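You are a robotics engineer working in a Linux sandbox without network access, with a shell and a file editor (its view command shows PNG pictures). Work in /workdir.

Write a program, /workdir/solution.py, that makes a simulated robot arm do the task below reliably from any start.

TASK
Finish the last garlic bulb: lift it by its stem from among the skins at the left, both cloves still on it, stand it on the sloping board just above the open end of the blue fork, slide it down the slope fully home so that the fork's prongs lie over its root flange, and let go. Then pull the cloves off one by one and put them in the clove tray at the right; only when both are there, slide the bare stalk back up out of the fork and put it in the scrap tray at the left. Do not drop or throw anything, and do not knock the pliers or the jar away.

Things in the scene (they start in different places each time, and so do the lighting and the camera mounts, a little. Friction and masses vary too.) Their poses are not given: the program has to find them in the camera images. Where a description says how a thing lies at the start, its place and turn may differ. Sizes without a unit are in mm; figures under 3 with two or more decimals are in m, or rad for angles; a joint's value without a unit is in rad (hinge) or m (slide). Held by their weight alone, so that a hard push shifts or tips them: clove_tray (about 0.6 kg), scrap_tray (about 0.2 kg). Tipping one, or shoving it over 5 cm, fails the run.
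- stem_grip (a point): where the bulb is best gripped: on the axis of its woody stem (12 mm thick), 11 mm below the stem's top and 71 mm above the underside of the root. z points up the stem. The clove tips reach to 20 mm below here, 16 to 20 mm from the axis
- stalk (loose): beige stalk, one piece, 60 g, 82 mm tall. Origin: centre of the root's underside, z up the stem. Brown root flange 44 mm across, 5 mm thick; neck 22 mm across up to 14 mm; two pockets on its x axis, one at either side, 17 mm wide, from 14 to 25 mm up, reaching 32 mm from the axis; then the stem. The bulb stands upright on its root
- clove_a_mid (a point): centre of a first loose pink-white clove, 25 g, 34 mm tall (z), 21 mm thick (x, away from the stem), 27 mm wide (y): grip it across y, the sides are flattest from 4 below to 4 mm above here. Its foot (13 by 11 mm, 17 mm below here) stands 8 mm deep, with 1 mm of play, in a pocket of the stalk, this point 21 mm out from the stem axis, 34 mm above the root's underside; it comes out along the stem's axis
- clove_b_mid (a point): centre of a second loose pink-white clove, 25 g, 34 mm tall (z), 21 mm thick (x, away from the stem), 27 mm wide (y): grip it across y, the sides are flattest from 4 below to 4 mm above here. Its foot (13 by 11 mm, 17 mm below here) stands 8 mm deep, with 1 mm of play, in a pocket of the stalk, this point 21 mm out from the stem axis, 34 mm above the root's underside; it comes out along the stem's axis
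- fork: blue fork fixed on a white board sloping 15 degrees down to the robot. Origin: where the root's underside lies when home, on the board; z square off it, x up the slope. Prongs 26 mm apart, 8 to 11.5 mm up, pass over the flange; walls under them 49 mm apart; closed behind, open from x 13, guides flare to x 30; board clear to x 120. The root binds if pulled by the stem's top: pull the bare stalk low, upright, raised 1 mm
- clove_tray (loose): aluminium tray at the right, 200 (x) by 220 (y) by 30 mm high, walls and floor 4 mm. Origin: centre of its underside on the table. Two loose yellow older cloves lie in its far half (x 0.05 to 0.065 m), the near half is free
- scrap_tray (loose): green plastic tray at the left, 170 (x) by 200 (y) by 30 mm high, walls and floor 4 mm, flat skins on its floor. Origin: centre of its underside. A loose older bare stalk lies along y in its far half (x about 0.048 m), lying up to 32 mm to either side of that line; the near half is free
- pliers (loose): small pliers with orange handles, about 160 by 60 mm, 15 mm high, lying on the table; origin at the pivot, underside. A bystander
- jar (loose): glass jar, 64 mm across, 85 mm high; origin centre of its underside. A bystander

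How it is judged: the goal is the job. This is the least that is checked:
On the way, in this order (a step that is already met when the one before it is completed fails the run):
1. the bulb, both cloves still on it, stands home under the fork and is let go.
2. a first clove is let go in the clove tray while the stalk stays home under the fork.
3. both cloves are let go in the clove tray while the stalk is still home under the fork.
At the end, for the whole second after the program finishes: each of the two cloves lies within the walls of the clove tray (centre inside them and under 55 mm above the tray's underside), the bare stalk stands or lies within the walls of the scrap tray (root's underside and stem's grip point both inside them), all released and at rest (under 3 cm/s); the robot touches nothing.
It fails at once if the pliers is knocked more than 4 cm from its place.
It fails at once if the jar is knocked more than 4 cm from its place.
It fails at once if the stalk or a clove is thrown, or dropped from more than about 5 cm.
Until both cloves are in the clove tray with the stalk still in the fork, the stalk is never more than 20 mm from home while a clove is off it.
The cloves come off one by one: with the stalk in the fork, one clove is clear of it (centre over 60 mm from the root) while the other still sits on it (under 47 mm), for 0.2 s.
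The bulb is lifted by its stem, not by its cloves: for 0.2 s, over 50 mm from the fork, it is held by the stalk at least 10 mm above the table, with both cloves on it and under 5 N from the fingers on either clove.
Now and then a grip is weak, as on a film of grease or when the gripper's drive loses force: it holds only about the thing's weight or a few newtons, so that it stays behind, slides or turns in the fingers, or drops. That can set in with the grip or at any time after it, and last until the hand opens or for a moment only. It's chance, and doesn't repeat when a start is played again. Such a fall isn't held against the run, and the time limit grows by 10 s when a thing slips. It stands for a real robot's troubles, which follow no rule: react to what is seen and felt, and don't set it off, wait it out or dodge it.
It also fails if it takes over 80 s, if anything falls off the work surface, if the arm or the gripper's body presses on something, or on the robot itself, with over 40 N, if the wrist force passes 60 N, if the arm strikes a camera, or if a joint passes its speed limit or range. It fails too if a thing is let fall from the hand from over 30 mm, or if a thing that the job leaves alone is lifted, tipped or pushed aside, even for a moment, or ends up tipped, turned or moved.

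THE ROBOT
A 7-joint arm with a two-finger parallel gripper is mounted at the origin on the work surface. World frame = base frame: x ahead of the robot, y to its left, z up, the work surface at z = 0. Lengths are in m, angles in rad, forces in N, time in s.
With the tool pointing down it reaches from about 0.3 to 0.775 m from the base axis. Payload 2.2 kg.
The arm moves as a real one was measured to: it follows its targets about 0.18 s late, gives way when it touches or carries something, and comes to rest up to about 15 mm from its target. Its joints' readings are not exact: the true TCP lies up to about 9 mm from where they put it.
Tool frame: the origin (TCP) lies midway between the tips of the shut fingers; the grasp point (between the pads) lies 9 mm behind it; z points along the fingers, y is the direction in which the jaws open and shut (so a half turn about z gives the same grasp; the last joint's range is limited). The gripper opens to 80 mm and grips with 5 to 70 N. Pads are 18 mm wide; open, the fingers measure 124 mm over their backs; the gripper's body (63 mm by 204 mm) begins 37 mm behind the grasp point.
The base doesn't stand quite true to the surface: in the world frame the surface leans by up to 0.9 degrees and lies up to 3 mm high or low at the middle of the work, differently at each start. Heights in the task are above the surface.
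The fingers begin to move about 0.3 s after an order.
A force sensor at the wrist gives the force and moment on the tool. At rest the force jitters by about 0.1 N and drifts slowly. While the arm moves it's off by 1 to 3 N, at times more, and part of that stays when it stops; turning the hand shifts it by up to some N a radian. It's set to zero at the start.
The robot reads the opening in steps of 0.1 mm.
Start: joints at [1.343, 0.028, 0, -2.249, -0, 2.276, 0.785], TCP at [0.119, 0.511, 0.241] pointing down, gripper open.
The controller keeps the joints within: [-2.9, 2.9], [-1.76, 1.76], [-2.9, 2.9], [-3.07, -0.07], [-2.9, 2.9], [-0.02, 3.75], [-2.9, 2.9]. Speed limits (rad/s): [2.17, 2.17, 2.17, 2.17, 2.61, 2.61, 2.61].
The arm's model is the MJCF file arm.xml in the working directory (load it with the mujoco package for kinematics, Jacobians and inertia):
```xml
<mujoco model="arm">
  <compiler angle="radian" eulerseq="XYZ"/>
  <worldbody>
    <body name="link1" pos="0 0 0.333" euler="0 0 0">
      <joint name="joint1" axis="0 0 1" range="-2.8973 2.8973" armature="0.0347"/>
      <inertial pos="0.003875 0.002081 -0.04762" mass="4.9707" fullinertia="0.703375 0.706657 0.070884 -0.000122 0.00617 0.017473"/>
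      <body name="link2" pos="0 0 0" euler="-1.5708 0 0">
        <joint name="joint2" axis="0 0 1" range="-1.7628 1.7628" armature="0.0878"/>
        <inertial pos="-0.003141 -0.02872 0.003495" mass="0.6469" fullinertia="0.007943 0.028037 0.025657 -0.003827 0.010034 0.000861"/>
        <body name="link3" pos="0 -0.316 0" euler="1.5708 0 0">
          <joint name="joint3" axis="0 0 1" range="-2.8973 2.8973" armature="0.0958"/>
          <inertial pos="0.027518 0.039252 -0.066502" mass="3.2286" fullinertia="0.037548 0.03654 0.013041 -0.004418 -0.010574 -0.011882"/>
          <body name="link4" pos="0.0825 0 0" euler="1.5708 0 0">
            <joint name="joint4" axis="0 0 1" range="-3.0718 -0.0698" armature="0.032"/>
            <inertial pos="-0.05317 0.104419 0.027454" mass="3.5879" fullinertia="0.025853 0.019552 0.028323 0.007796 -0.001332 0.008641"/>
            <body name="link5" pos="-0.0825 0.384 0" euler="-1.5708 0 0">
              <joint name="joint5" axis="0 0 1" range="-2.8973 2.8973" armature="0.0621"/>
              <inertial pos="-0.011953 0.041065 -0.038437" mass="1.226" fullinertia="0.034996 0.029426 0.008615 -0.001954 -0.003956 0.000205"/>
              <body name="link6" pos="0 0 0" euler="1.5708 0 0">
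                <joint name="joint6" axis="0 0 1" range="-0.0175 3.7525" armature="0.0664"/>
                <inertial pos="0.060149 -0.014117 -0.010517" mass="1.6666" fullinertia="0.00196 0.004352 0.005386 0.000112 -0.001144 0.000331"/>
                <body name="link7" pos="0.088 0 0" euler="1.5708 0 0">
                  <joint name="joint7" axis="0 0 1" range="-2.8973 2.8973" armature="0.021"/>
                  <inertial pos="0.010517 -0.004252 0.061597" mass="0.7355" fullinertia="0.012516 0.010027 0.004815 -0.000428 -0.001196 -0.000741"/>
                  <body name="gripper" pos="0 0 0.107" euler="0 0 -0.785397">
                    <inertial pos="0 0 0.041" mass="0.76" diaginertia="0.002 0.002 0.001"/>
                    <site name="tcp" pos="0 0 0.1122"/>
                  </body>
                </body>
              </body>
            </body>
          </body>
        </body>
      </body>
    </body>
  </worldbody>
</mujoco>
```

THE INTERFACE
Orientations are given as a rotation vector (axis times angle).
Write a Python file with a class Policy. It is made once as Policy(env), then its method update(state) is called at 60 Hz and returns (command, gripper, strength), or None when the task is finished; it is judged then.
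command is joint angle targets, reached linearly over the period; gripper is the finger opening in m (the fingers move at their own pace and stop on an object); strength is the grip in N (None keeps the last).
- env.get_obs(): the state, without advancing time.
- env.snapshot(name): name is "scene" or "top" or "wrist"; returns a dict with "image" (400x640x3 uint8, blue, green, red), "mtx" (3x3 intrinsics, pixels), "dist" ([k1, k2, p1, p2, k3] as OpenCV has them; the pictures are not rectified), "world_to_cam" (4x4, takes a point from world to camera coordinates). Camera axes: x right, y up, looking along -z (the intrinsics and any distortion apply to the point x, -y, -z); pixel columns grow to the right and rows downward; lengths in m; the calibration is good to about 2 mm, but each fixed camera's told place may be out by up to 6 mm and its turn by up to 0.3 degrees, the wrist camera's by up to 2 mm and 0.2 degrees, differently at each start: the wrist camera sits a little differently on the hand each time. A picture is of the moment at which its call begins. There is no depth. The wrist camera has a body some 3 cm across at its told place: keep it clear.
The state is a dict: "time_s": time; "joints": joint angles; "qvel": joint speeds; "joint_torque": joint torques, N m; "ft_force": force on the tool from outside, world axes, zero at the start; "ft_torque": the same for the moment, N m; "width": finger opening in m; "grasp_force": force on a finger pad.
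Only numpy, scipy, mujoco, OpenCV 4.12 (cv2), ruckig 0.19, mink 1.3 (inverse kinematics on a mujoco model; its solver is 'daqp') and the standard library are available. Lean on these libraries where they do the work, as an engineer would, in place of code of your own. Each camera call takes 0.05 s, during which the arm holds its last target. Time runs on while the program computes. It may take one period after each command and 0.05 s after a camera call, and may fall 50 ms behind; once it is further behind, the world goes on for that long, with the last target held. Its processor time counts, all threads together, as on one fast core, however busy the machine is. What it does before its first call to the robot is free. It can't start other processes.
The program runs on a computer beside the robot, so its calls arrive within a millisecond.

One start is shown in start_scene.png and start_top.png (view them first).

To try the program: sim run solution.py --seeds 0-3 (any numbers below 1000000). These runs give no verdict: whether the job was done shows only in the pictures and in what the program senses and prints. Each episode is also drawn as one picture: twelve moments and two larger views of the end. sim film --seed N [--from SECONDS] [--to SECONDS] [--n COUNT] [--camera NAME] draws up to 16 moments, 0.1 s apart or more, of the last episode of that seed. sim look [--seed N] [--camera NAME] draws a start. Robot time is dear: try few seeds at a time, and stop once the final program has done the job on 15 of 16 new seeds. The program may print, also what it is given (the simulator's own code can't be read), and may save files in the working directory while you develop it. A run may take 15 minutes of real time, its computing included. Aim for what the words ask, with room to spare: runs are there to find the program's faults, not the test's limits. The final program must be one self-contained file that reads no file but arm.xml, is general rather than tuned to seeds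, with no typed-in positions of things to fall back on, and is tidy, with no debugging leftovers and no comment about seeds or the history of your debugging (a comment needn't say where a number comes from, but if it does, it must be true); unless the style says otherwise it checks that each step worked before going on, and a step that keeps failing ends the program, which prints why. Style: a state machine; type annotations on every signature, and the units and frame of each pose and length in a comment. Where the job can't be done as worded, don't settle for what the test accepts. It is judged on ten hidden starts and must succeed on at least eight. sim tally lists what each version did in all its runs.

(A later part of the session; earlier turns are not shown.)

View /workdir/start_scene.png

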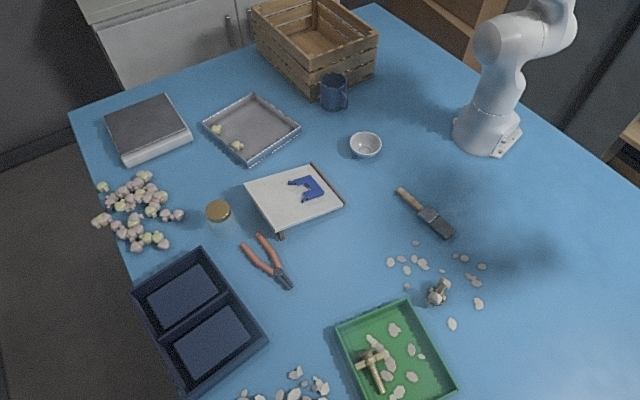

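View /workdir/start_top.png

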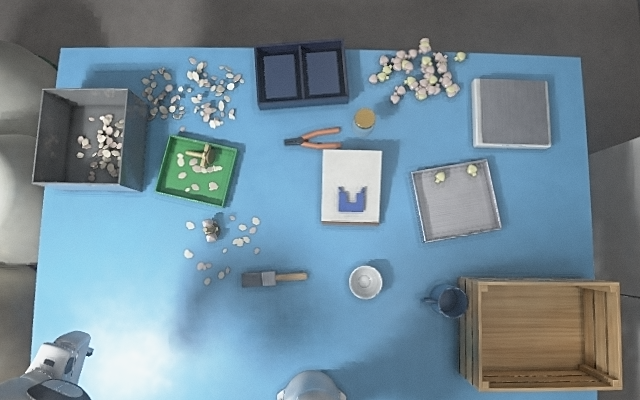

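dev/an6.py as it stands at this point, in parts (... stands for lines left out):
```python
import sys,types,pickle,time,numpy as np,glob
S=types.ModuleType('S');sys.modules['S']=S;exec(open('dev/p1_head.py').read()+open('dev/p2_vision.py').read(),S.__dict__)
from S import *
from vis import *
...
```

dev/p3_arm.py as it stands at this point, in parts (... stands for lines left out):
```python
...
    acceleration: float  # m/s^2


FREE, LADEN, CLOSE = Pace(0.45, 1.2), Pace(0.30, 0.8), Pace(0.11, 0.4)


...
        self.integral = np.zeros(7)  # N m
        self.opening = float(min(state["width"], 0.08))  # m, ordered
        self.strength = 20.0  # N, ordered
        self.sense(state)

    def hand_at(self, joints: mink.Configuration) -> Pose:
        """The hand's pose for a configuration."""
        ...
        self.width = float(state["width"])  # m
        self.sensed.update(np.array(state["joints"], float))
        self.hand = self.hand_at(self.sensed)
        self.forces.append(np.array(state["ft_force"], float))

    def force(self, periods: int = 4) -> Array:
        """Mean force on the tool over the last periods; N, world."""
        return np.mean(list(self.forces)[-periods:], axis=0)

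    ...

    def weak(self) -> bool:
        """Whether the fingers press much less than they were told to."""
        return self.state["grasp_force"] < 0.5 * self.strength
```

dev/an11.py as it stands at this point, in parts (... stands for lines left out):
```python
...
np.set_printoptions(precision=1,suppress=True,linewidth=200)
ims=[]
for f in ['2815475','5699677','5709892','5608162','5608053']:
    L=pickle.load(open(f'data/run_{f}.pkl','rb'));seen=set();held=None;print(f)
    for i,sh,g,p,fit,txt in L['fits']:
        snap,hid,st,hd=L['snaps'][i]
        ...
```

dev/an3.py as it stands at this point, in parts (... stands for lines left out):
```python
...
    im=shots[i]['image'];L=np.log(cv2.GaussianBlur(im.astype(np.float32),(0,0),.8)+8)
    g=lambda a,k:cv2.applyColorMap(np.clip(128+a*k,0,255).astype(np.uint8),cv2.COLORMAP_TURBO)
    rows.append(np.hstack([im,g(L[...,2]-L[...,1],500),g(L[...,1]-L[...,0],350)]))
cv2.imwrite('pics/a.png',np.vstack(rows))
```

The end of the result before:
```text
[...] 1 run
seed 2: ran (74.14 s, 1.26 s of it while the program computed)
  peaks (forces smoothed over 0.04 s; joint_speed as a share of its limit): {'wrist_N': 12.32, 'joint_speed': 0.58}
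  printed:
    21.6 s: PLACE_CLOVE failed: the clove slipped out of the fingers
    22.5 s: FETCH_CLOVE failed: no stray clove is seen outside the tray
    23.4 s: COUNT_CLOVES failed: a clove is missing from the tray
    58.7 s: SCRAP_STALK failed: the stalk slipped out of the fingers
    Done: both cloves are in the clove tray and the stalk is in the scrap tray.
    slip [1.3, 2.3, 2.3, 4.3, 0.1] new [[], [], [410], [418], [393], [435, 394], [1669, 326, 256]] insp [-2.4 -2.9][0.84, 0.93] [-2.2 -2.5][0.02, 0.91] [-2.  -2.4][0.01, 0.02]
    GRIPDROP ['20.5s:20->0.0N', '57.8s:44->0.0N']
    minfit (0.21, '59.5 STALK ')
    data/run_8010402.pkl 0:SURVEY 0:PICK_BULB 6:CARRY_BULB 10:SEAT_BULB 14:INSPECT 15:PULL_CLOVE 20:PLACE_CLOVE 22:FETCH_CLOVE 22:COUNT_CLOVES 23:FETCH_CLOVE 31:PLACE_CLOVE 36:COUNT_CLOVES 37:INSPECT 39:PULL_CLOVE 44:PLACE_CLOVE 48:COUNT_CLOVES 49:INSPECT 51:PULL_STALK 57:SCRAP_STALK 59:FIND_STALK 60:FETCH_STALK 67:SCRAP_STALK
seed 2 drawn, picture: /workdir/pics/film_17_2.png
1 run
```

```bash
cd /workdir; python dev/masks.py data/run_7055349.pkl 8.2 9.2; cp pics/d.png pics/c.png; python dev/masks.py data/run_8010402.pkl 22.4 24.3 25.3 59.5; sim film --seed 2 --from 20 --to 32 --n 12; sim film --seed 1 --from 6 --to 8 --n 8
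```

View /workdir/pics/c.png

View /workdir/pics/d.png

View /workdir/pics/film_17_2.png

```text
picture: /workdir/pics/part_0_2.png
picture: /workdir/pics/part_1_1.png
```

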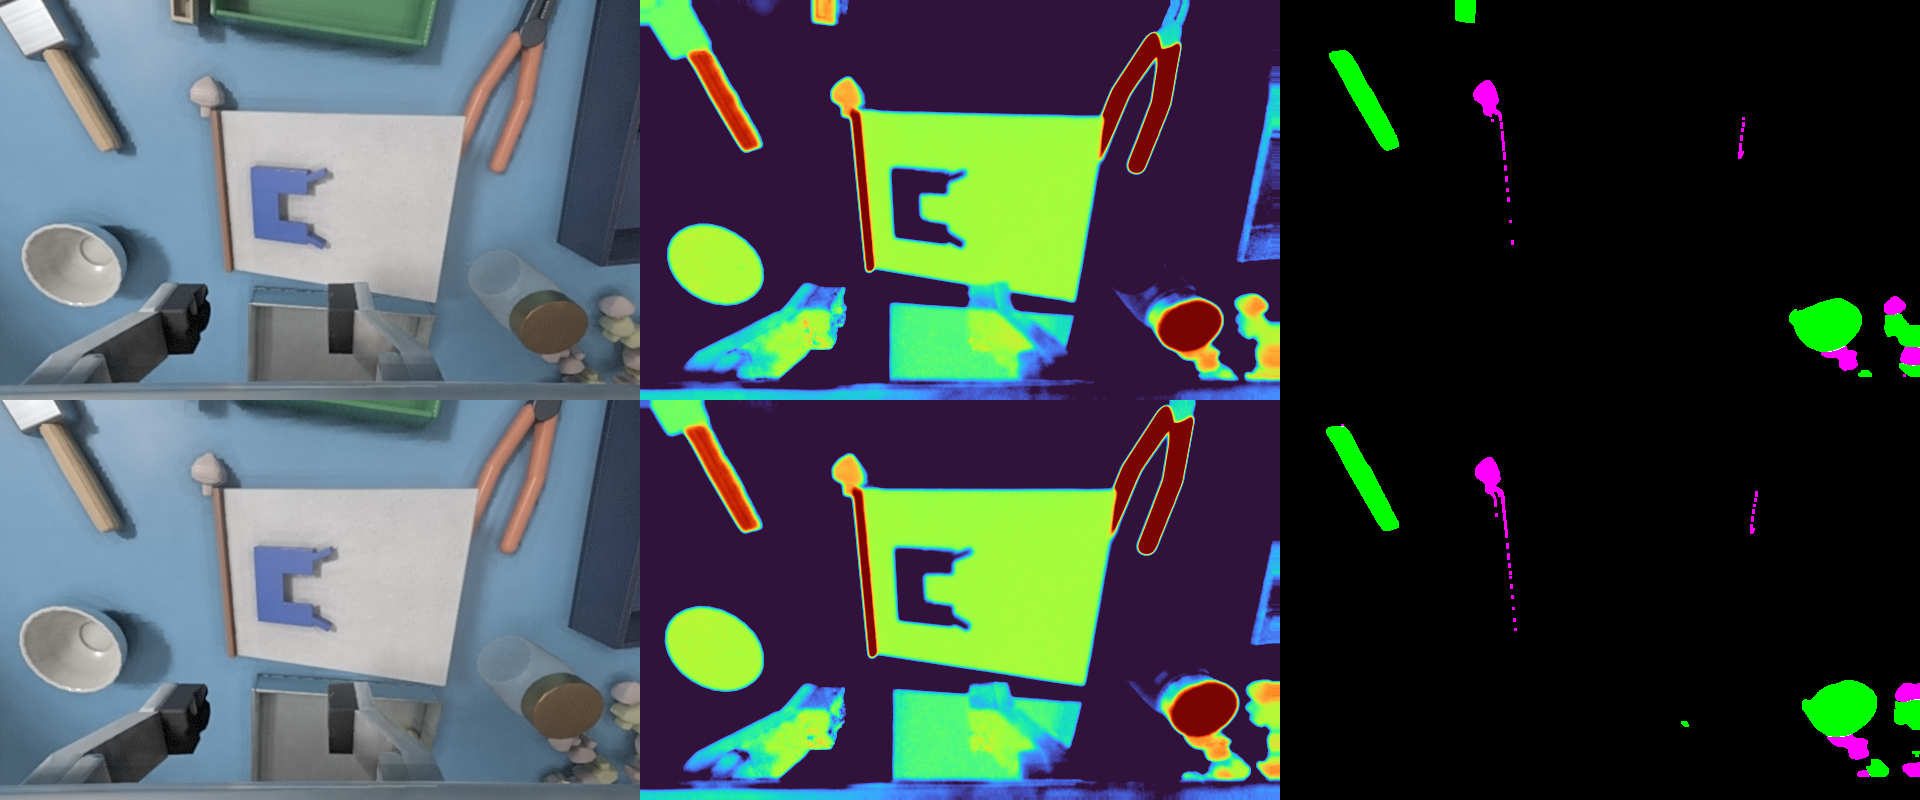

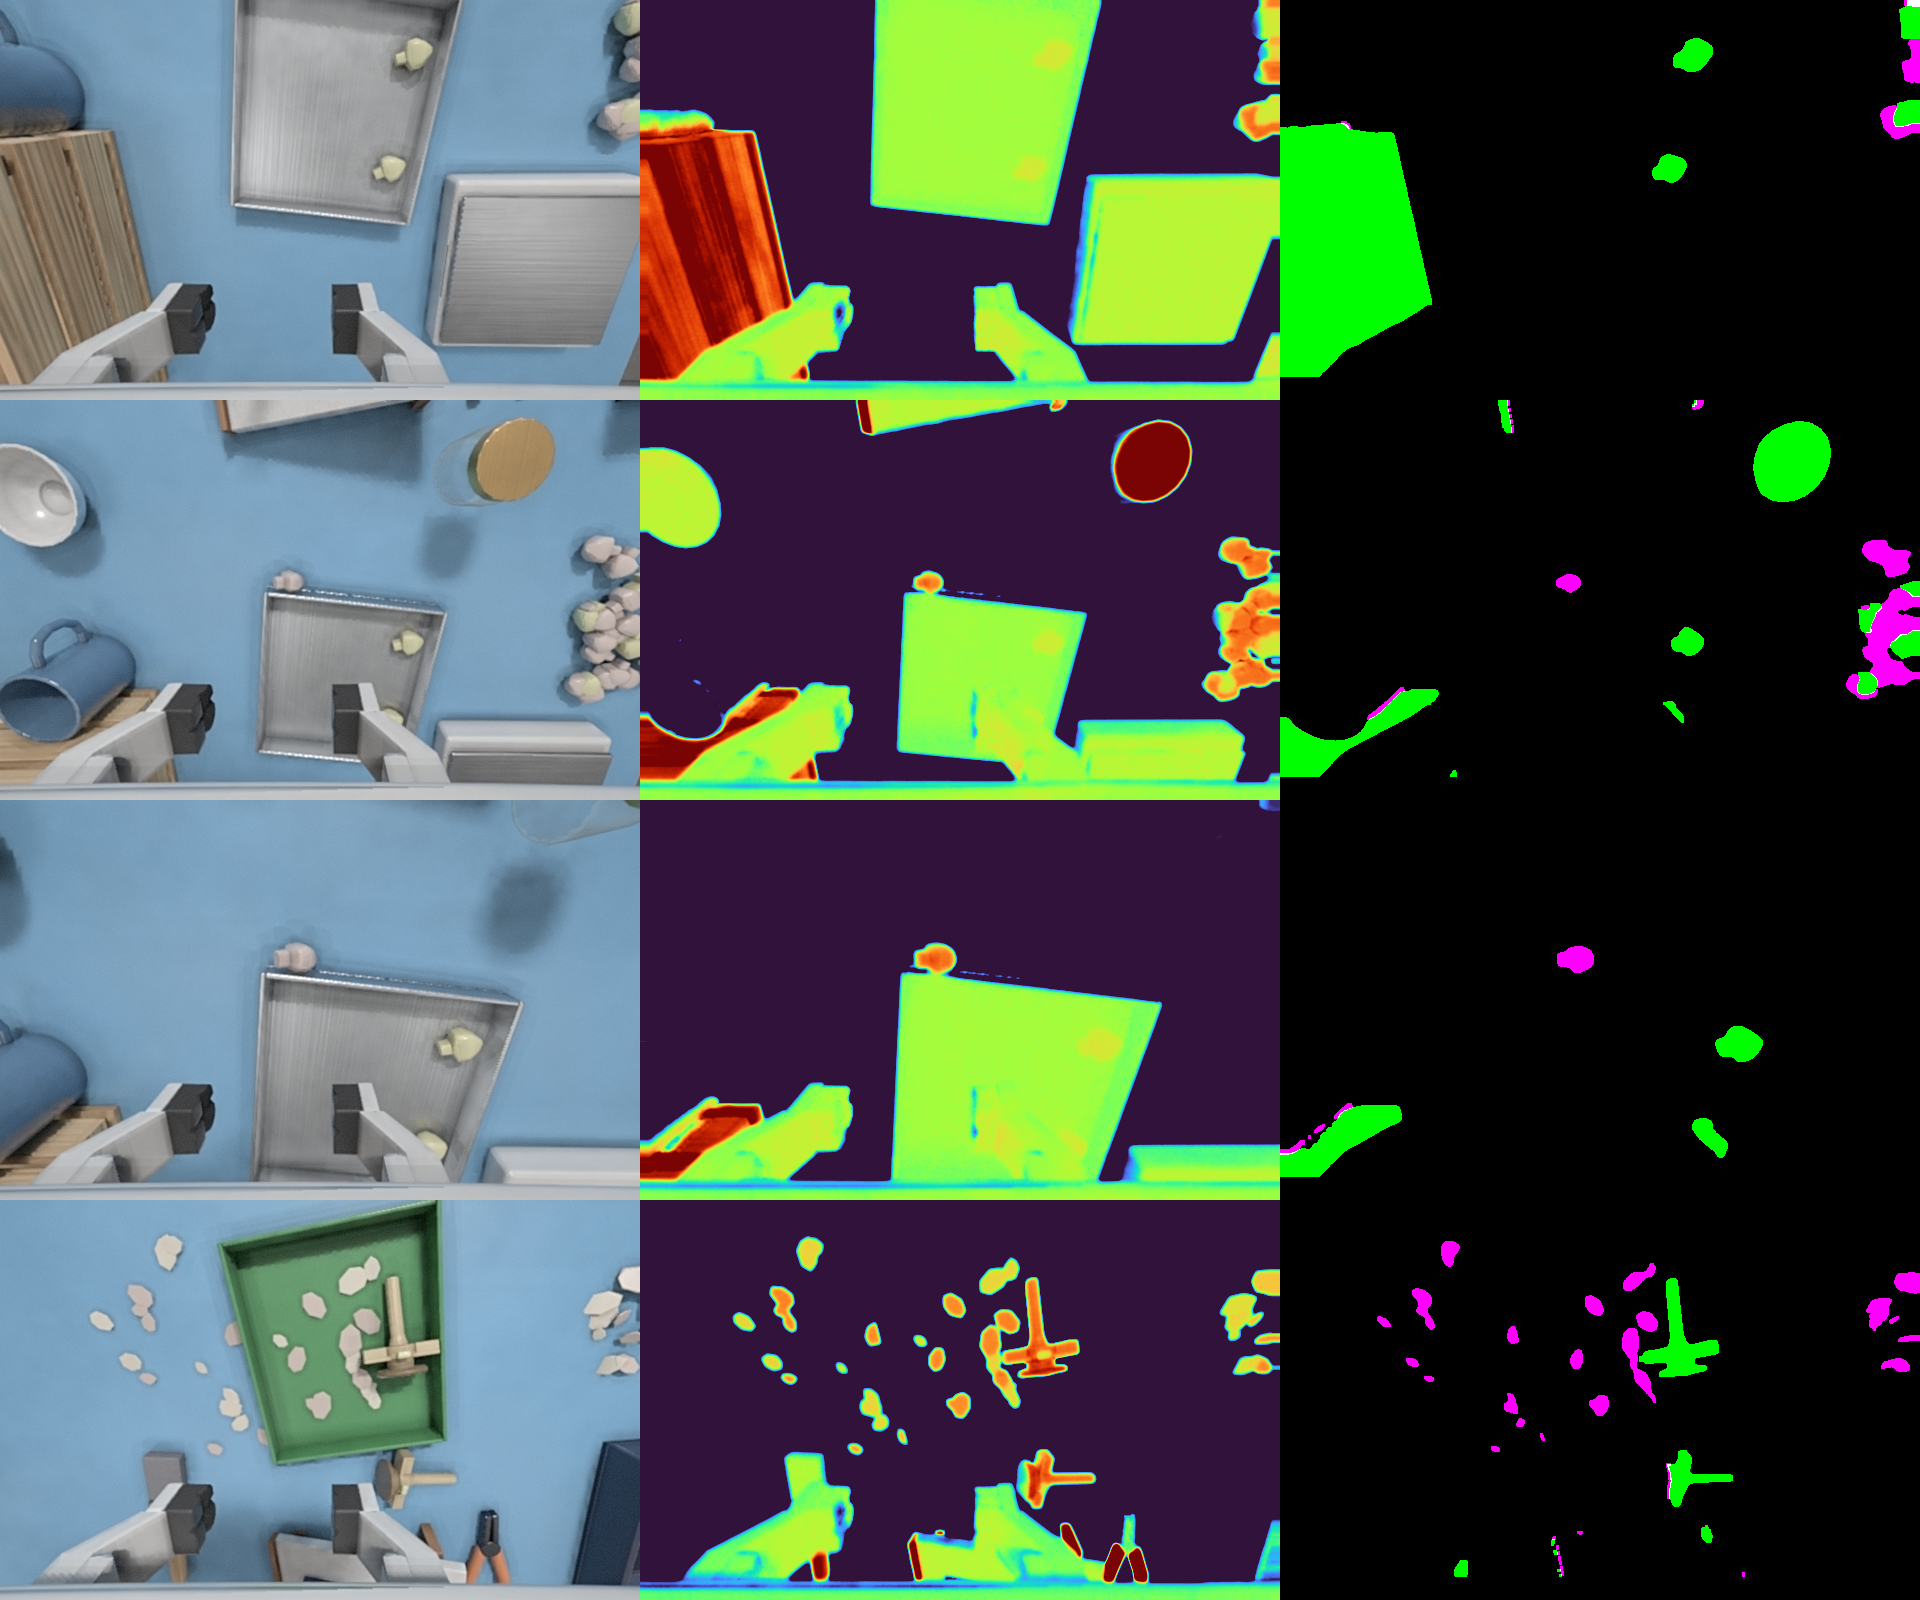

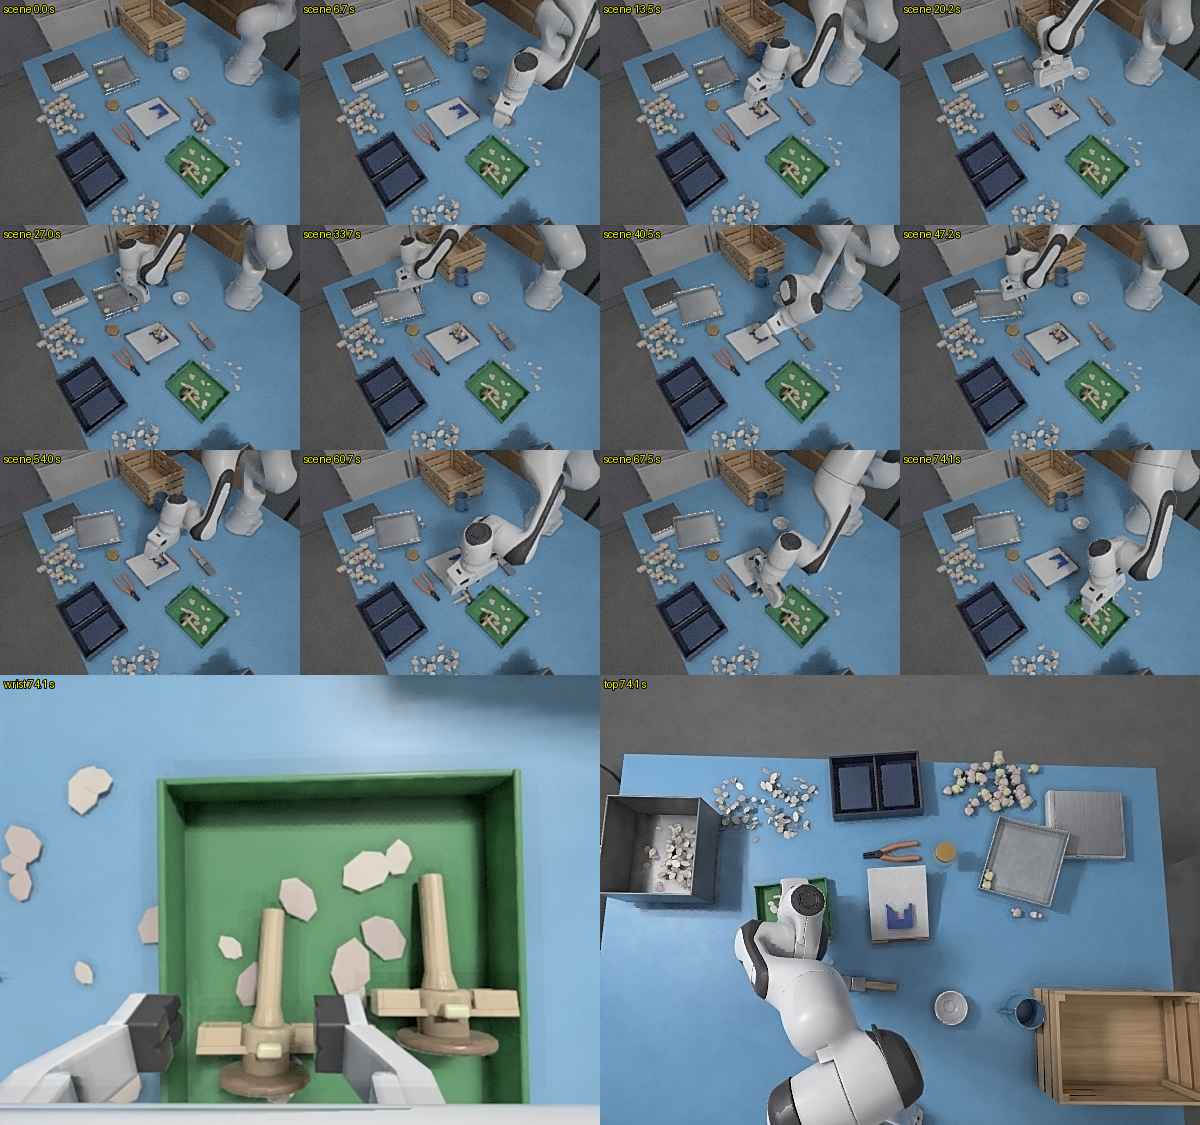

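View /workdir/pics/part_1_1.png

```bash
cd /workdir; python - <<'E'
import pickle,numpy as np
np.set_printoptions(precision=3,suppress=True)
L=pickle.load(open('data/run_7055349.pkl','rb'))
for l in L['log']:
    if 6.3<l[0]['time_s']<7.3 and round(l[0]['time_s']*60)%4==0: print(round(l[0]['time_s'],2),l[2][:3,3],l[0]['width'],round(l[0]['grasp_force'],1))
L=pickle.load(open('data/run_8010402.pkl','rb'))
print([(round(l[0]['time_s'],1),round(l[0]['width'],4),l[0]['ft_force'][2].round(1)) for l in L['log'] if 29<l[0]['time_s']<32][::15])
E
```

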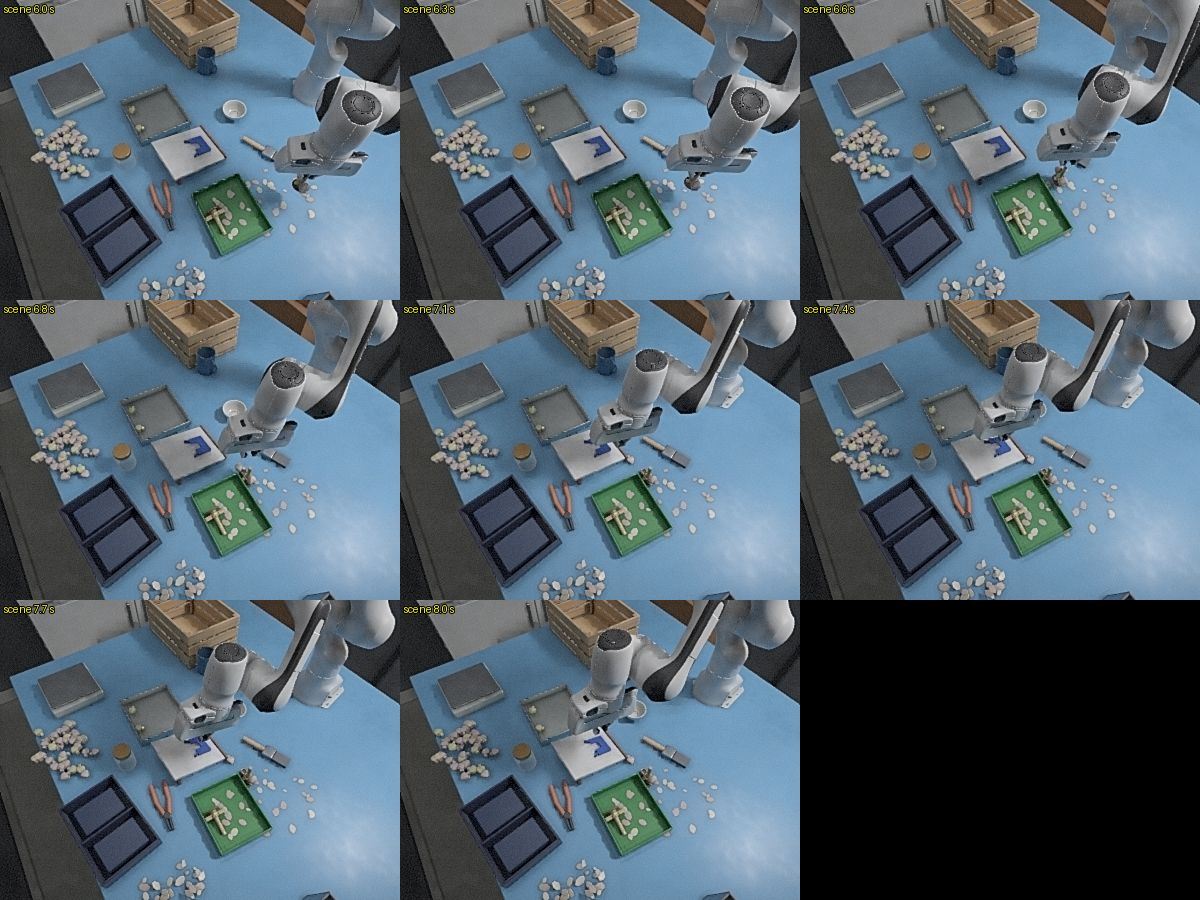

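```text
6.33 [0.404 0.256 0.145] 0.010922 45.0
6.4 [0.413 0.242 0.145] 0.010922 45.0
6.47 [0.424 0.225 0.146] 0.010922 45.0
6.53 [0.435 0.206 0.146] 0.013208 0.0
6.6 [0.446 0.188 0.147] 0.017907 0.0
6.67 [0.456 0.17  0.148] 0.019431 0.0
6.73 [0.466 0.153 0.149] 0.019812 0.0
6.8 [0.475 0.137 0.149] 0.019939 0.0
6.87 [0.484 0.12  0.148] 0.016637 0.0
6.93 [0.494 0.104 0.148] 0.010794999999999999 0.0
7.0 [0.505 0.086 0.147] 0.004318 0.0
7.07 [0.516 0.068 0.147] 0.001016 0.0
7.13 [0.527 0.051 0.147] 0.000508 0.0
7.2 [0.536 0.036 0.147] 0.000508 0.0
7.27 [0.543 0.024 0.146] 0.000508 0.0
[(29.0, 0.045, np.float64(-0.5)), (29.3, 0.045, np.float64(0.3)), (29.5, 0.045, np.float64(0.1)), (29.8, 0.045, np.float64(0.2)), (30.0, 0.0293, np.float64(-0.7)), (30.3, 0.0255, np.float64(-0.3)), (30.5, 0.0251, np.float64(-5.8)), (30.8, 0.0267, np.float64(-4.7)), (31.0, 0.0287, np.float64(-4.0)), (31.3, 0.0288, np.float64(-6.0)), (31.5, 0.0287, np.float64(-5.4)), (31.8, 0.0283, np.float64(-6.3))]
```

```bash
cd /workdir; python - <<'E'
p='dev/p1_head.py';s=open(p).read()
a=s.index("def clearance");b=s.index("SLOPE = ")
s=s[:a]+'''def clearance(hand: Pose, opening: float, obstacles: Array) -> float:
    """Least distance (m) from world points to the hand and to the space between its fingers,
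    which are `opening` m apart; negative if a point is inside."""
    gap = opening / 2 / MM  # mm
    centres = MM * np.array([(0, 0, 0), (0, 0, -24), (0, 0, -87), (71, 17, -82)])  # pads, fingers, palm, camera
    halves = MM * np.array([(9, gap + 14, 9), (10, gap + 24, 15), (32, 102, 50), (16, 16, 16)])
    points = apply(np.linalg.inv(hand), obstacles)
    return float(min((np.abs(points - centre) - half).max(1).min() for centre, half in zip(centres, halves)))


'''+s[b:]
# trays as one object
a=s.index("def tray_walls");b=s.index("def cloud")
s=s[:a]+'''@dataclass
class Tray:
    """An open tray, 30 mm high, with walls and floor 4 mm thick."""
    paint: Paint
    x: float  # mm, half its length
    y: float  # mm, half its width
    pose: Pose  # of the centre of its underside

    def rim(self) -> Shape:
        """Its top as a flat plate, in its own frame."""
        return [box(self.paint, (-self.x, self.x), (-self.y, self.y), (29, 30))]

    def walls(self) -> Shape:
        """Its walls, in its own frame."""
        x, y = self.x, self.y
        return [wall for side in (-1, 1) for wall in (box(None, (side * x, side * (x - 4)), (-y, y), (0, 30)),
                                                      box(None, (-x, x), (side * y, side * (y - 4)), (0, 30)))]

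    def holds(self, points: Array) -> bool:
        """Whether the world points (m) all lie between its walls."""
        return bool(np.all(np.abs(apply(np.linalg.inv(self.pose), points)[..., :2]) / MM < (self.x - 4, self.y - 4)))

    def spot(self, y: float) -> Pose:
        """A place on its floor, `y` m to the left, between the near wall and the older things in the far half."""
        return self.pose @ shift(-35 * MM, y, TRAY_FLOOR)


'''+s[b:]
s=s.replace('''CLOVE_TRAY_SIZE = np.array([0.200, 0.220])  # m, along the tray's x and y
SCRAP_TRAY_SIZE = np.array([0.170, 0.200])  # m, along the tray's x and y
''','')
s=s.replace("LYING_CLOVE = shift(z=10.5 * MM) @ turn(y=np.pi / 2)","LYING_CLOVES = [shift(z=12 * MM) @ turn(y=np.pi / 2) @ turn(z=roll) for roll in (0, np.pi / 2)]")
open(p,'w').write(s)

p='dev/p2_vision.py';s=open(p).read()
a=s.index("def find_tray");b=s.index("def find_bulb")
s=s[:a]+'''def find_tray(top: View, tray: Tray, area: Pose) -> tuple[Pose, float]:
    """The pose and fit of the tray, looked for around `area`."""
    pose, _ = search(top, tray.rim(), spun(area, 1.0, 5), Paint.TABLE, 0.18, 15 * MM)
    return refine([top], tray.rim(), pose, Paint.TABLE, (10 * MM, 10 * MM, FIXED, FIXED, FIXED, 0.2))


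'''+s[b:]
# refine always gets one view
s=s.replace("def refine(views: Sequence[View], shape","def refine(view: View, shape").replace("outline to the pictures","outline to the picture")
s=s.replace('''        pose = pose_at(change)
        return np.concatenate([((view.project(apply(pose, points)) - edges) * normals).sum(1)[clear]
                               for view, (points, normals, edges, clear) in zip(views, samples)])
''','''        return ((view.project(apply(pose_at(change), points)) - edges) * normals).sum(1)[clear]  # px
''').replace("samples = [outline_edges(view, shape, pose_at(change), ground, span, others or []) for view in views]","points, normals, edges, clear = outline_edges(view, shape, pose_at(change), ground, span, others or [])")
s=s.replace("    total = sum(len(clear) for *_, clear in samples)\n","").replace("max(total, 20)","max(len(points), 40)")
import re
s=re.sub(r"refine\(\[(\w+)\]",r"refine(\1",s)
open(p,'w').write(s)

p='dev/p3_arm.py';s=open(p).read()
s=s.replace("FREE, LADEN, CLOSE = Pace(0.45, 1.2), Pace(0.30, 0.8), Pace(0.11, 0.4)","FREE, LADEN, GENTLE, CLOSE = Pace(0.45, 1.2), Pace(0.30, 0.8), Pace(0.15, 0.6), Pace(0.11, 0.4)")
s=s.replace("< 0.5 * self.strength","< 0.75 * self.strength")
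s=s.replace('''        self.sense(state)
''','''        self.held_at = np.zeros(3)  # m, world, where the fingers last pressed on something
        self.sense(state)
''')
s=s.replace('''        self.forces.append(np.array(state["ft_force"], float))
''','''        self.forces.append(np.array(state["ft_force"], float))
        if state["grasp_force"] > 0.2 and not self.empty():
            self.held_at = self.hand[:3, 3]
''')
open(p,'w').write(s)

p='dev/p4_task.py';s=open(p).read()
s=re.sub(r"refine\(\[(\w+|self.look\(\))\]",r"refine(\1",s)
def rep(a,b):
    global s
    assert a in s,a
    s=s.replace(a,b)
def between(a,b,new):
    global s
    i=s.index(a);j=s.index(b,i);s=s[:i]+new+s[j:]
rep("NEAR_HALF = -35 * MM  # m along a tray's x, between its near wall and the older things in it\n","")
rep("        self.fork = self.clove_tray = self.scrap_tray = self.stalk = np.eye(4)\n","""        self.fork = self.stalk = np.eye(4)
        self.clove_tray = Tray(Paint.METAL, 100, 110, np.eye(4))
        self.scrap_tray = Tray(Paint.GREEN, 85, 100, np.eye(4))
""")
rep("        self.lost_at = np.zeros(3)  # m, world, where the thing last handled was last known to be\n","")
between("    def look_down_on","    def on_board",'''    def look_down_on(self, point: Array, height: float) -> Motion:
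        """Take and return a wrist picture centred near a world point (m), the hand `height` m above the table."""
        x, y = point[:2] * min(1.0, (REACH - 0.35 * height) / np.linalg.norm(point[:2]))
        yield from self.travel(shift(x, y - 25 * MM, self.table + height) @ ACROSS @ DOWN)
        yield from self.arm.settle(4 * MM)
        return self.look()

    def sight_tray(self, view: View, tray: Tray) -> bool:
        """Correct the tray's pose from a wrist picture; returns whether its rim was seen."""
        guess = shift(z=self.table - tray.pose[2, 3]) @ tray.pose
        doubt = (8 * MM, 8 * MM, 1 * MM, FIXED, FIXED, 0.02)
        pose, fit = refine(view, tray.rim(), guess, Paint.TABLE, doubt, spans=(24, 12, 6, 3))
        tray.pose = pose if fit > GOOD_FIT else guess
        return fit > GOOD_FIT

    def seated_cloves(self, view: View) -> list[int]:
        """The sides of the stalk at which the picture shows a clove."""
        pink = view.mask(Paint.CLOVE)
        bodies = {side: view.draw(placed(self.stalk, bulb_shape([side]))) == len(STALK) for side in (-1, 1)}
        return [side for side, body in bodies.items() if np.sum(pink & body) > 0.35 * np.sum(body)]

''')
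rep("in_tray(self.clove_tray, CLOVE_TRAY_SIZE, point) or in_tray(self.scrap_tray, SCRAP_TRAY_SIZE, point)","self.clove_tray.holds(point) or self.scrap_tray.holds(point)")
s=re.sub(r"        self.lost_at = self.stalk\[:3, 3\]\n(?=        [iy])","",s)
between("    def grip_lying","    def set_down",'''    def pick_lying(self, place: Pose, yaws: Sequence[float], widths: tuple[float, float], strength: float,
                   remedy: Step) -> Motion:
        """Pick up a thing that lies along the x of the surface frame `place`, turning the hand by one of the
        yaws and leaning it so as to keep clear of what is around; `widths` (m) bounds a sound grip."""
        arm = self.arm
        fixture = FORK + [BOARD_LIP] + ([] if self.on_board(place[:3, 3]) else [BOARD])
        around = [apply(self.fork, cloud(fixture))]
        around += [apply(tray.pose, cloud(tray.walls())) for tray in (self.clove_tray, self.scrap_tray)]
        if self.in_fork():
            around.append(apply(self.stalk, cloud(bulb_shape(self.cloves))))
        obstacles = np.vstack(around)
        obstacles = obstacles[np.linalg.norm(obstacles - place[:3, 3], axis=1) < 0.15]
        obstacles = np.vstack([obstacles, np.zeros(3)])  # the robot's base, so that there always is one
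        options = []
        for yaw, tilt, aside in product(yaws, (0, -0.35, 0.35, -0.7, 0.7), (0, -5 * MM, 5 * MM)):
            frame = handy(place @ turn(z=yaw))
            pad_reach = 9 * MM * (np.cos(tilt) + abs(np.sin(tilt)))  # m below the grasp point
            stance = shift(aside, 0, pad_reach + 2 * MM) @ turn(y=tilt) @ DOWN
            room = min(clearance(frame @ stance, OPEN, obstacles), 6 * MM)
            awkwardness = MM * (3 * abs(np.sin(2 * yaw)) + 2 * abs(yaw) + 2 * abs(tilt)) + abs(aside) / 4
            options.append((2 * room - awkwardness, room, frame, stance))
        _, room, frame, self.stance = max(options, key=lambda option: option[0])
        if room < -2 * MM:
            raise Failed("it lies where the fingers cannot get at it", remedy)

        normal = frame[:3, 2]
        yield from arm.move(frame @ shift(z=85 * MM) @ self.stance)
        yield from arm.move(frame @ shift(z=25 * MM) @ self.stance, LADEN)
        yield from arm.settle(2 * MM)
        if (yield from arm.feel(-normal, 25 * MM, 35 * MM, TOUCH)):
            yield from arm.nudge(1 * MM * normal, 0.15)
        yield from arm.grip(strength)
        self.held = relative(arm.hand, self.stalk)
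        sound = widths[0] < arm.width < widths[1] and not arm.weak()
        if not sound or (yield from arm.feel(normal, 12 * MM, 30 * MM, TOUCH)):
            yield from self.let_go()
            raise Failed("something heavy came with it" if sound else "no firm grip on it", remedy)

''')
rep('''        self.lost_at = arm.hand[:3, 3]
        yield from arm.release(OPEN)
        way = self.fork[:3, 2] if self.on_board(self.lost_at) else UP
''','''        yield from arm.release(OPEN)
        way = self.fork[:3, 2] if self.on_board(arm.hand[:3, 3]) else UP
''')
rep("        self.lost_at = self.arm.hand[:3, 3]\n","")
rep("            self.lost_at = self.stalk[:3, 3]\n","")
rep("        self.lost_at = arm.hand[:3, 3]\n","")
rep('''        self.clove_tray, clove_tray_fit = find_tray(top, Paint.METAL, CLOVE_TRAY_SIZE, middle @ shift(y=-0.32))
        self.scrap_tray, scrap_tray_fit = find_tray(top, Paint.GREEN, SCRAP_TRAY_SIZE, middle @ shift(y=0.32))
''','''        self.clove_tray.pose, clove_tray_fit = find_tray(top, self.clove_tray, middle @ shift(y=-0.32))
        self.scrap_tray.pose, scrap_tray_fit = find_tray(top, self.scrap_tray, middle @ shift(y=0.32))
''')
rep("placed(self.clove_tray, tray_block(Paint.METAL, CLOVE_TRAY_SIZE))","placed(self.clove_tray.pose, self.clove_tray.rim())")
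rep("        return Step.PICK_BULB\n\n    def pick_bulb","        self.arm.held_at = self.stalk[:3, 3]\n        return Step.PICK_BULB\n\n    def pick_bulb")
rep("            if not (yield from arm.move(pose, LADEN, arm.empty)):","            if not (yield from arm.move(pose, GENTLE, arm.empty)):")
between("        pink = view.mask(Paint.CLOVE)\n        self.cloves","        if not self.in_fork():",'''        self.cloves = self.seated_cloves(view)
        if not self.cloves and len(self.delivered) == 2:
            return Step.PULL_STALK
''')
between("        taken = sum(","        above = spot",'''        tray = self.clove_tray
        taken = sum(apply(np.linalg.inv(tray.pose), clove)[1] for clove in self.delivered)  # m, tray's y
        spot = shift(z=self.table - tray.pose[2, 3]) @ tray.spot(-40 * MM if taken >= 0 else 40 * MM) @ ACROSS
''')
between("        view = yield from self.look_down_on(self.clove_tray[","        self.delivered = self.delivered[:2",'''        view = yield from self.look_down_on(self.clove_tray.pose[:3, 3] - (0.02, 0, 0), 0.16)
        if not self.sight_tray(view, self.clove_tray):
            raise Failed("the clove tray is not where it was", Step.COUNT_CLOVES)
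        self.delivered = []
        for place, area in self.newcomers(view, Paint.CLOVE, placed(self.stalk, bulb_shape(self.cloves))):
            if self.clove_tray.holds(place[:3, 3]) and area > 300 * MM ** 2:
                self.delivered += [place[:3, 3]] * (2 if area > 1050 * MM ** 2 else 1)
''')
between("        spot = self.scrap_tray @ shift(NEAR","        self.stalk = arm.hand @ self.held\n        yield from self.let_go()",'''        above = shift(z=self.table + 75 * MM - tray.pose[2, 3]) @ tray.spot(0) @ ACROSS @ self.stance
        if not (yield from self.travel(above, LADEN, above[2, 3] - self.table, arm.empty)) or arm.empty():
            raise self.lost("stalk", Step.FIND_STALK)
        yield from arm.settle(4 * MM, 0.3)
        view, before = self.look(), (arm.hand @ self.held)[2, 3]
        self.sight_tray(view, tray)
        self.slip(view, Paint.BOARD)
        self.stance = shift(z=max(before - (arm.hand @ self.held)[2, 3], 0)) @ self.stance
        yield from self.set_down(tray.spot(0) @ ACROSS)
''')
rep('''near half and check that it is there."""
        arm = self.arm
''','''near half and check that it is there."""
        arm, tray = self.arm, self.scrap_tray
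''')
rep('''        ends = apply(stalk, np.array([[0, 0, 0], [0, 0, 82 * MM]]))
        return in_tray(self.scrap_tray, SCRAP_TRAY_SIZE - 10 * MM, ends)
''','''        return self.scrap_tray.holds(apply(stalk, np.array([[0, 0, 0], [0, 0, 82 * MM]])))
''')
s=s[:s.index("    def fetch_clove")]+'''    def fetch_clove(self) -> Motion:
        """Find a fallen clove near where it was last held and pick it up."""
        arm = self.arm
        bulb = placed(self.stalk, bulb_shape(self.cloves))

        def nearest(view: View, point: Array) -> Pose | None:  # point: m, world
            self.sight_tray(view, self.clove_tray)
            strays = [place for place, _ in self.newcomers(view, Paint.CLOVE, bulb)
                      if not self.clove_tray.holds(place[:3, 3])]
            return min(strays, key=lambda place: np.linalg.norm(place[:2, 3] - point[:2]), default=None)

        for height in SEARCH_HEIGHTS:
            place = nearest((yield from self.look_down_on(arm.held_at, height)), arm.held_at)
            if place is not None:
                break
        else:
            raise Failed("no stray clove is seen outside the tray", Step.COUNT_CLOVES)
        view = yield from self.look_down_on(place[:3, 3] - (0, 30 * MM, 0), CRUISE)
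        closer = nearest(view, place[:3, 3])
        guesses = spun(place if closer is None else closer, 2 * np.pi, 18)
        place, _ = max((search(view, placed(rest, CLOVE), guesses, Paint.BOARD, 10 * MM, 5 * MM)
                        for rest in LYING_CLOVES), key=lambda match: match[1])
        yaws = (0, -0.4, 0.4, -0.8, 0.8, -1.2, 1.2, np.pi / 2)
        yield from self.pick_lying(place, yaws, (15 * MM, 37 * MM), CLOVE_FORCE, Step.FETCH_CLOVE)
        yield from arm.move(shift(z=self.table + CRUISE + 10 * MM - arm.goal[2, 3]) @ arm.goal, LADEN)
        if arm.empty():
            raise self.lost("clove", Step.FETCH_CLOVE)
        return Step.PLACE_CLOVE

    def find_stalk(self) -> Motion:
        """Find the stalk near where it was last held, standing or lying, and decide how to go on."""
        shape = bulb_shape(self.cloves)
        self.arm.opening = OPEN
        for height in SEARCH_HEIGHTS:
            view = yield from self.look_down_on(self.arm.held_at, height)
            self.sight_tray(view, self.scrap_tray)
            matches = []
            for place, _ in self.newcomers(view, Paint.STALK, [])[:3]:
                for rest, span, count in ((np.eye(4), np.pi, 10), (LYING_STALK, 2 * np.pi, 24)):
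                    found, score = search(view, placed(rest, shape), spun(place, span, count), Paint.BOARD, 35 * MM)
                    _, fit = refine(view, shape, found @ rest, Paint.BOARD, (*[4 * MM] * 3, 0.1, 0.1, 0.1))
                    if fit > GOOD_FIT and score > GOOD_MATCH:
                        matches.append((score + fit, found, rest))
            if matches:
                break
        else:
            raise Failed("the stalk is not seen", Step.FIND_STALK)
        _, found, rest = max(matches, key=lambda match: match[0])
        standing = rest is not LYING_STALK
        self.stalk = handy(found) if standing else found @ rest
        if self.in_fork():
            return Step.INSPECT
        if len(self.delivered) == 2:
            return Step.DONE if self.scrapped(self.stalk) else Step.FETCH_STALK
        if not standing:
            raise Failed("the bulb has toppled and cannot be stood up", Step.GIVE_UP)
        return Step.PICK_BULB

    def fetch_stalk(self) -> Motion:
        """Pick up the bare stalk from where it fell."""
        arm = self.arm
        if lean(self.stalk) < np.pi / 4:
            yield from self.sight_stalk()
            yield from self.grip_stem(LOW_GRIP, Step.FETCH_STALK)
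            yield from self.lift_stalk(Step.FETCH_STALK)
        else:
            place, lying = self.stalk @ np.linalg.inv(LYING_STALK), placed(LYING_STALK, STALK)
            view = yield from self.look_down_on(place[:3, 3], CRUISE)
            place, _ = search(view, lying, spun(place, 0.5, 5), Paint.BOARD, 10 * MM)
            place, _ = refine(view, lying, place, Paint.BOARD, (3 * MM, 3 * MM, 1 * MM, FIXED, FIXED, 0.1))
            self.stalk = place @ LYING_STALK
            yield from self.pick_lying(place, (0,), (9 * MM, 16 * MM), STEM_FORCE, Step.FIND_STALK)
        yield from arm.move(shift(z=50 * MM) @ arm.goal, LADEN)
        return Step.SCRAP_STALK
'''
rep("GOOD_FIT = 0.4  # share of an outline that must be seen\n","SEARCH_HEIGHTS = (0.22, 0.34)  # m above the table, of the hand when it looks for a fallen thing\nGOOD_FIT = 0.4  # share of an outline that must be seen\nGOOD_MATCH = 0.55  # correlation that a template must reach\n")
rep('''            stalk, fit = refine(self.look(), shape, stalk, ground, (3 * MM''','''            view = self.look()
            stalk, fit = refine(view, shape, stalk, ground, (3 * MM''')
rep("        high = self.look()\n","        view = self.look()\n");s=s.replace("search(high,","search(view,").replace("refine(high,","refine(view,")
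open(p,'w').write(s)
p='dev/wrap.py';s=open(p).read()
s=s.replace("views[-1].idx","views.idx").replace("_L['trays']=(s.clove_tray,s.scrap_tray)","_L['trays']=(s.clove_tray.pose,s.scrap_tray.pose)")
s=s.replace("print('minfit',min((round(x[4],2),x[5][:11]) for x in _L['fits']))","""b={}
        for x in _L['fits']: k=' '.join(x[5].split()[:2]);b[k]=max(b.get(k,0),x[4])
        print('lowfits',[(k,round(v,2)) for k,v in b.items() if v<.6])""")
open(p,'w').write(s)
E
grep -n "lost_at\|in_tray\|TRAY_SIZE" dev/p?_*.py; sh dev/build.sh
cat > dev/an12.py <<'E'
import sys,pickle,glob,numpy as np,cv2
sys.path.insert(0,'.');from solution import *;from vis import *
np.set_printoptions(precision=1,suppress=True,linewidth=200);ims=[]
for f in ['5699677','5709892','5608162','5608053','8010402']:
    L=pickle.load(open(f'data/run_{f}.pkl','rb'));top=View(L['snaps'][0][0])
    for tr,y in((Tray(Paint.METAL,100,110,np.eye(4)),-.32),(Tray(Paint.GREEN,85,100,np.eye(4)),.32)):
        P,ft=find_tray(top,tr,shift(.54,y));print(f,P[:2,3]*1e3,round(ft,2))
        for snap,hid,st,hd in L['snaps'][4:]:
            if np.linalg.norm(hd[:2,3]-P[:2,3])<.16 and hd[2,3]>.11 and st['time_s']>15:
                v=View(snap,placed(hd,finger_shape(st['width'])));q,fit=refine(v,tr.rim(),shift(z=.004)@P,Paint.TABLE,(8*MM,8*MM,MM,FIXED,FIXED,.02),spans=(24,12,6,3))
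                print('    ',round(st['time_s'],1),(q-P)[:3,3]*1e3,round(fit,2));ims.append(overlay(None or sys.modules['solution'],snap,v,[(tr.rim(),q)],crop=(320,200),k=.62,size=500))
grid(ims,6,'pics/a.png')
E
python dev/an12.py
```

View /workdir/pics/a.png

```text
5699677 [ 542.3 -318.4] 1.0
     26.6 [ 5.8 -5.1  4.8] 1.0
     39.8 [ 5.7 -5.1  4.6] 1.0
5699677 [498.5 323.1] 0.99
     49.4 [7.6 8.7 1.6] 0.92
     52.9 [6.7 9.1 2.7] 0.93
5709892 [ 517.  -309.9] 0.99
     27.1 [ 5.1 -5.7 -3.6] 1.0
     40.2 [ 5.1 -5.8 -3.7] 1.0
5709892 [617.8 346.3] 0.93
     49.7 [2.1 6.1 7.5] 0.92
     53.0 [1.8 6.7 7.7] 0.89
5608162 [ 568.  -300.2] 1.0
     26.4 [ 1.2 -2.2  5.3] 1.0
     38.9 [ 1.3 -2.2  5.4] 1.0
5608162 [614.7 348.3] 0.99
     47.2 [10.3  8.6  5.7] 0.96
     50.6 [10.2  9.2  5.8] 0.99
5608053 [ 622.1 -239.5] 1.0
     25.8 [ 3.7 -3.9  2.4] 1.0
     38.3 [ 3.7 -3.9  2.3] 1.0
5608053 [539.1 341.4] 0.99
     47.2 [7.6 8.5 7.4] 0.98
     50.5 [7.4 9.  8.1] 0.99
8010402 [ 576.7 -380.1] 1.0
     22.5 [-5.6 -9.  -0.4] 1.0
     23.4 [-3.6 -8.1 -1.3] 1.0
     24.6 [-0.9 -8.1  2.2] 0.96
     25.6 [-0.8 -6.7  0.7] 0.98
     37.1 [ 3.5 18.   3.8] 0.09
     49.2 [ 4.6 24.4  3.8] 0.05
8010402 [534.5 271.1] 0.98
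     59.5 [ 0.5 -2.4  3.8] 1.0
```

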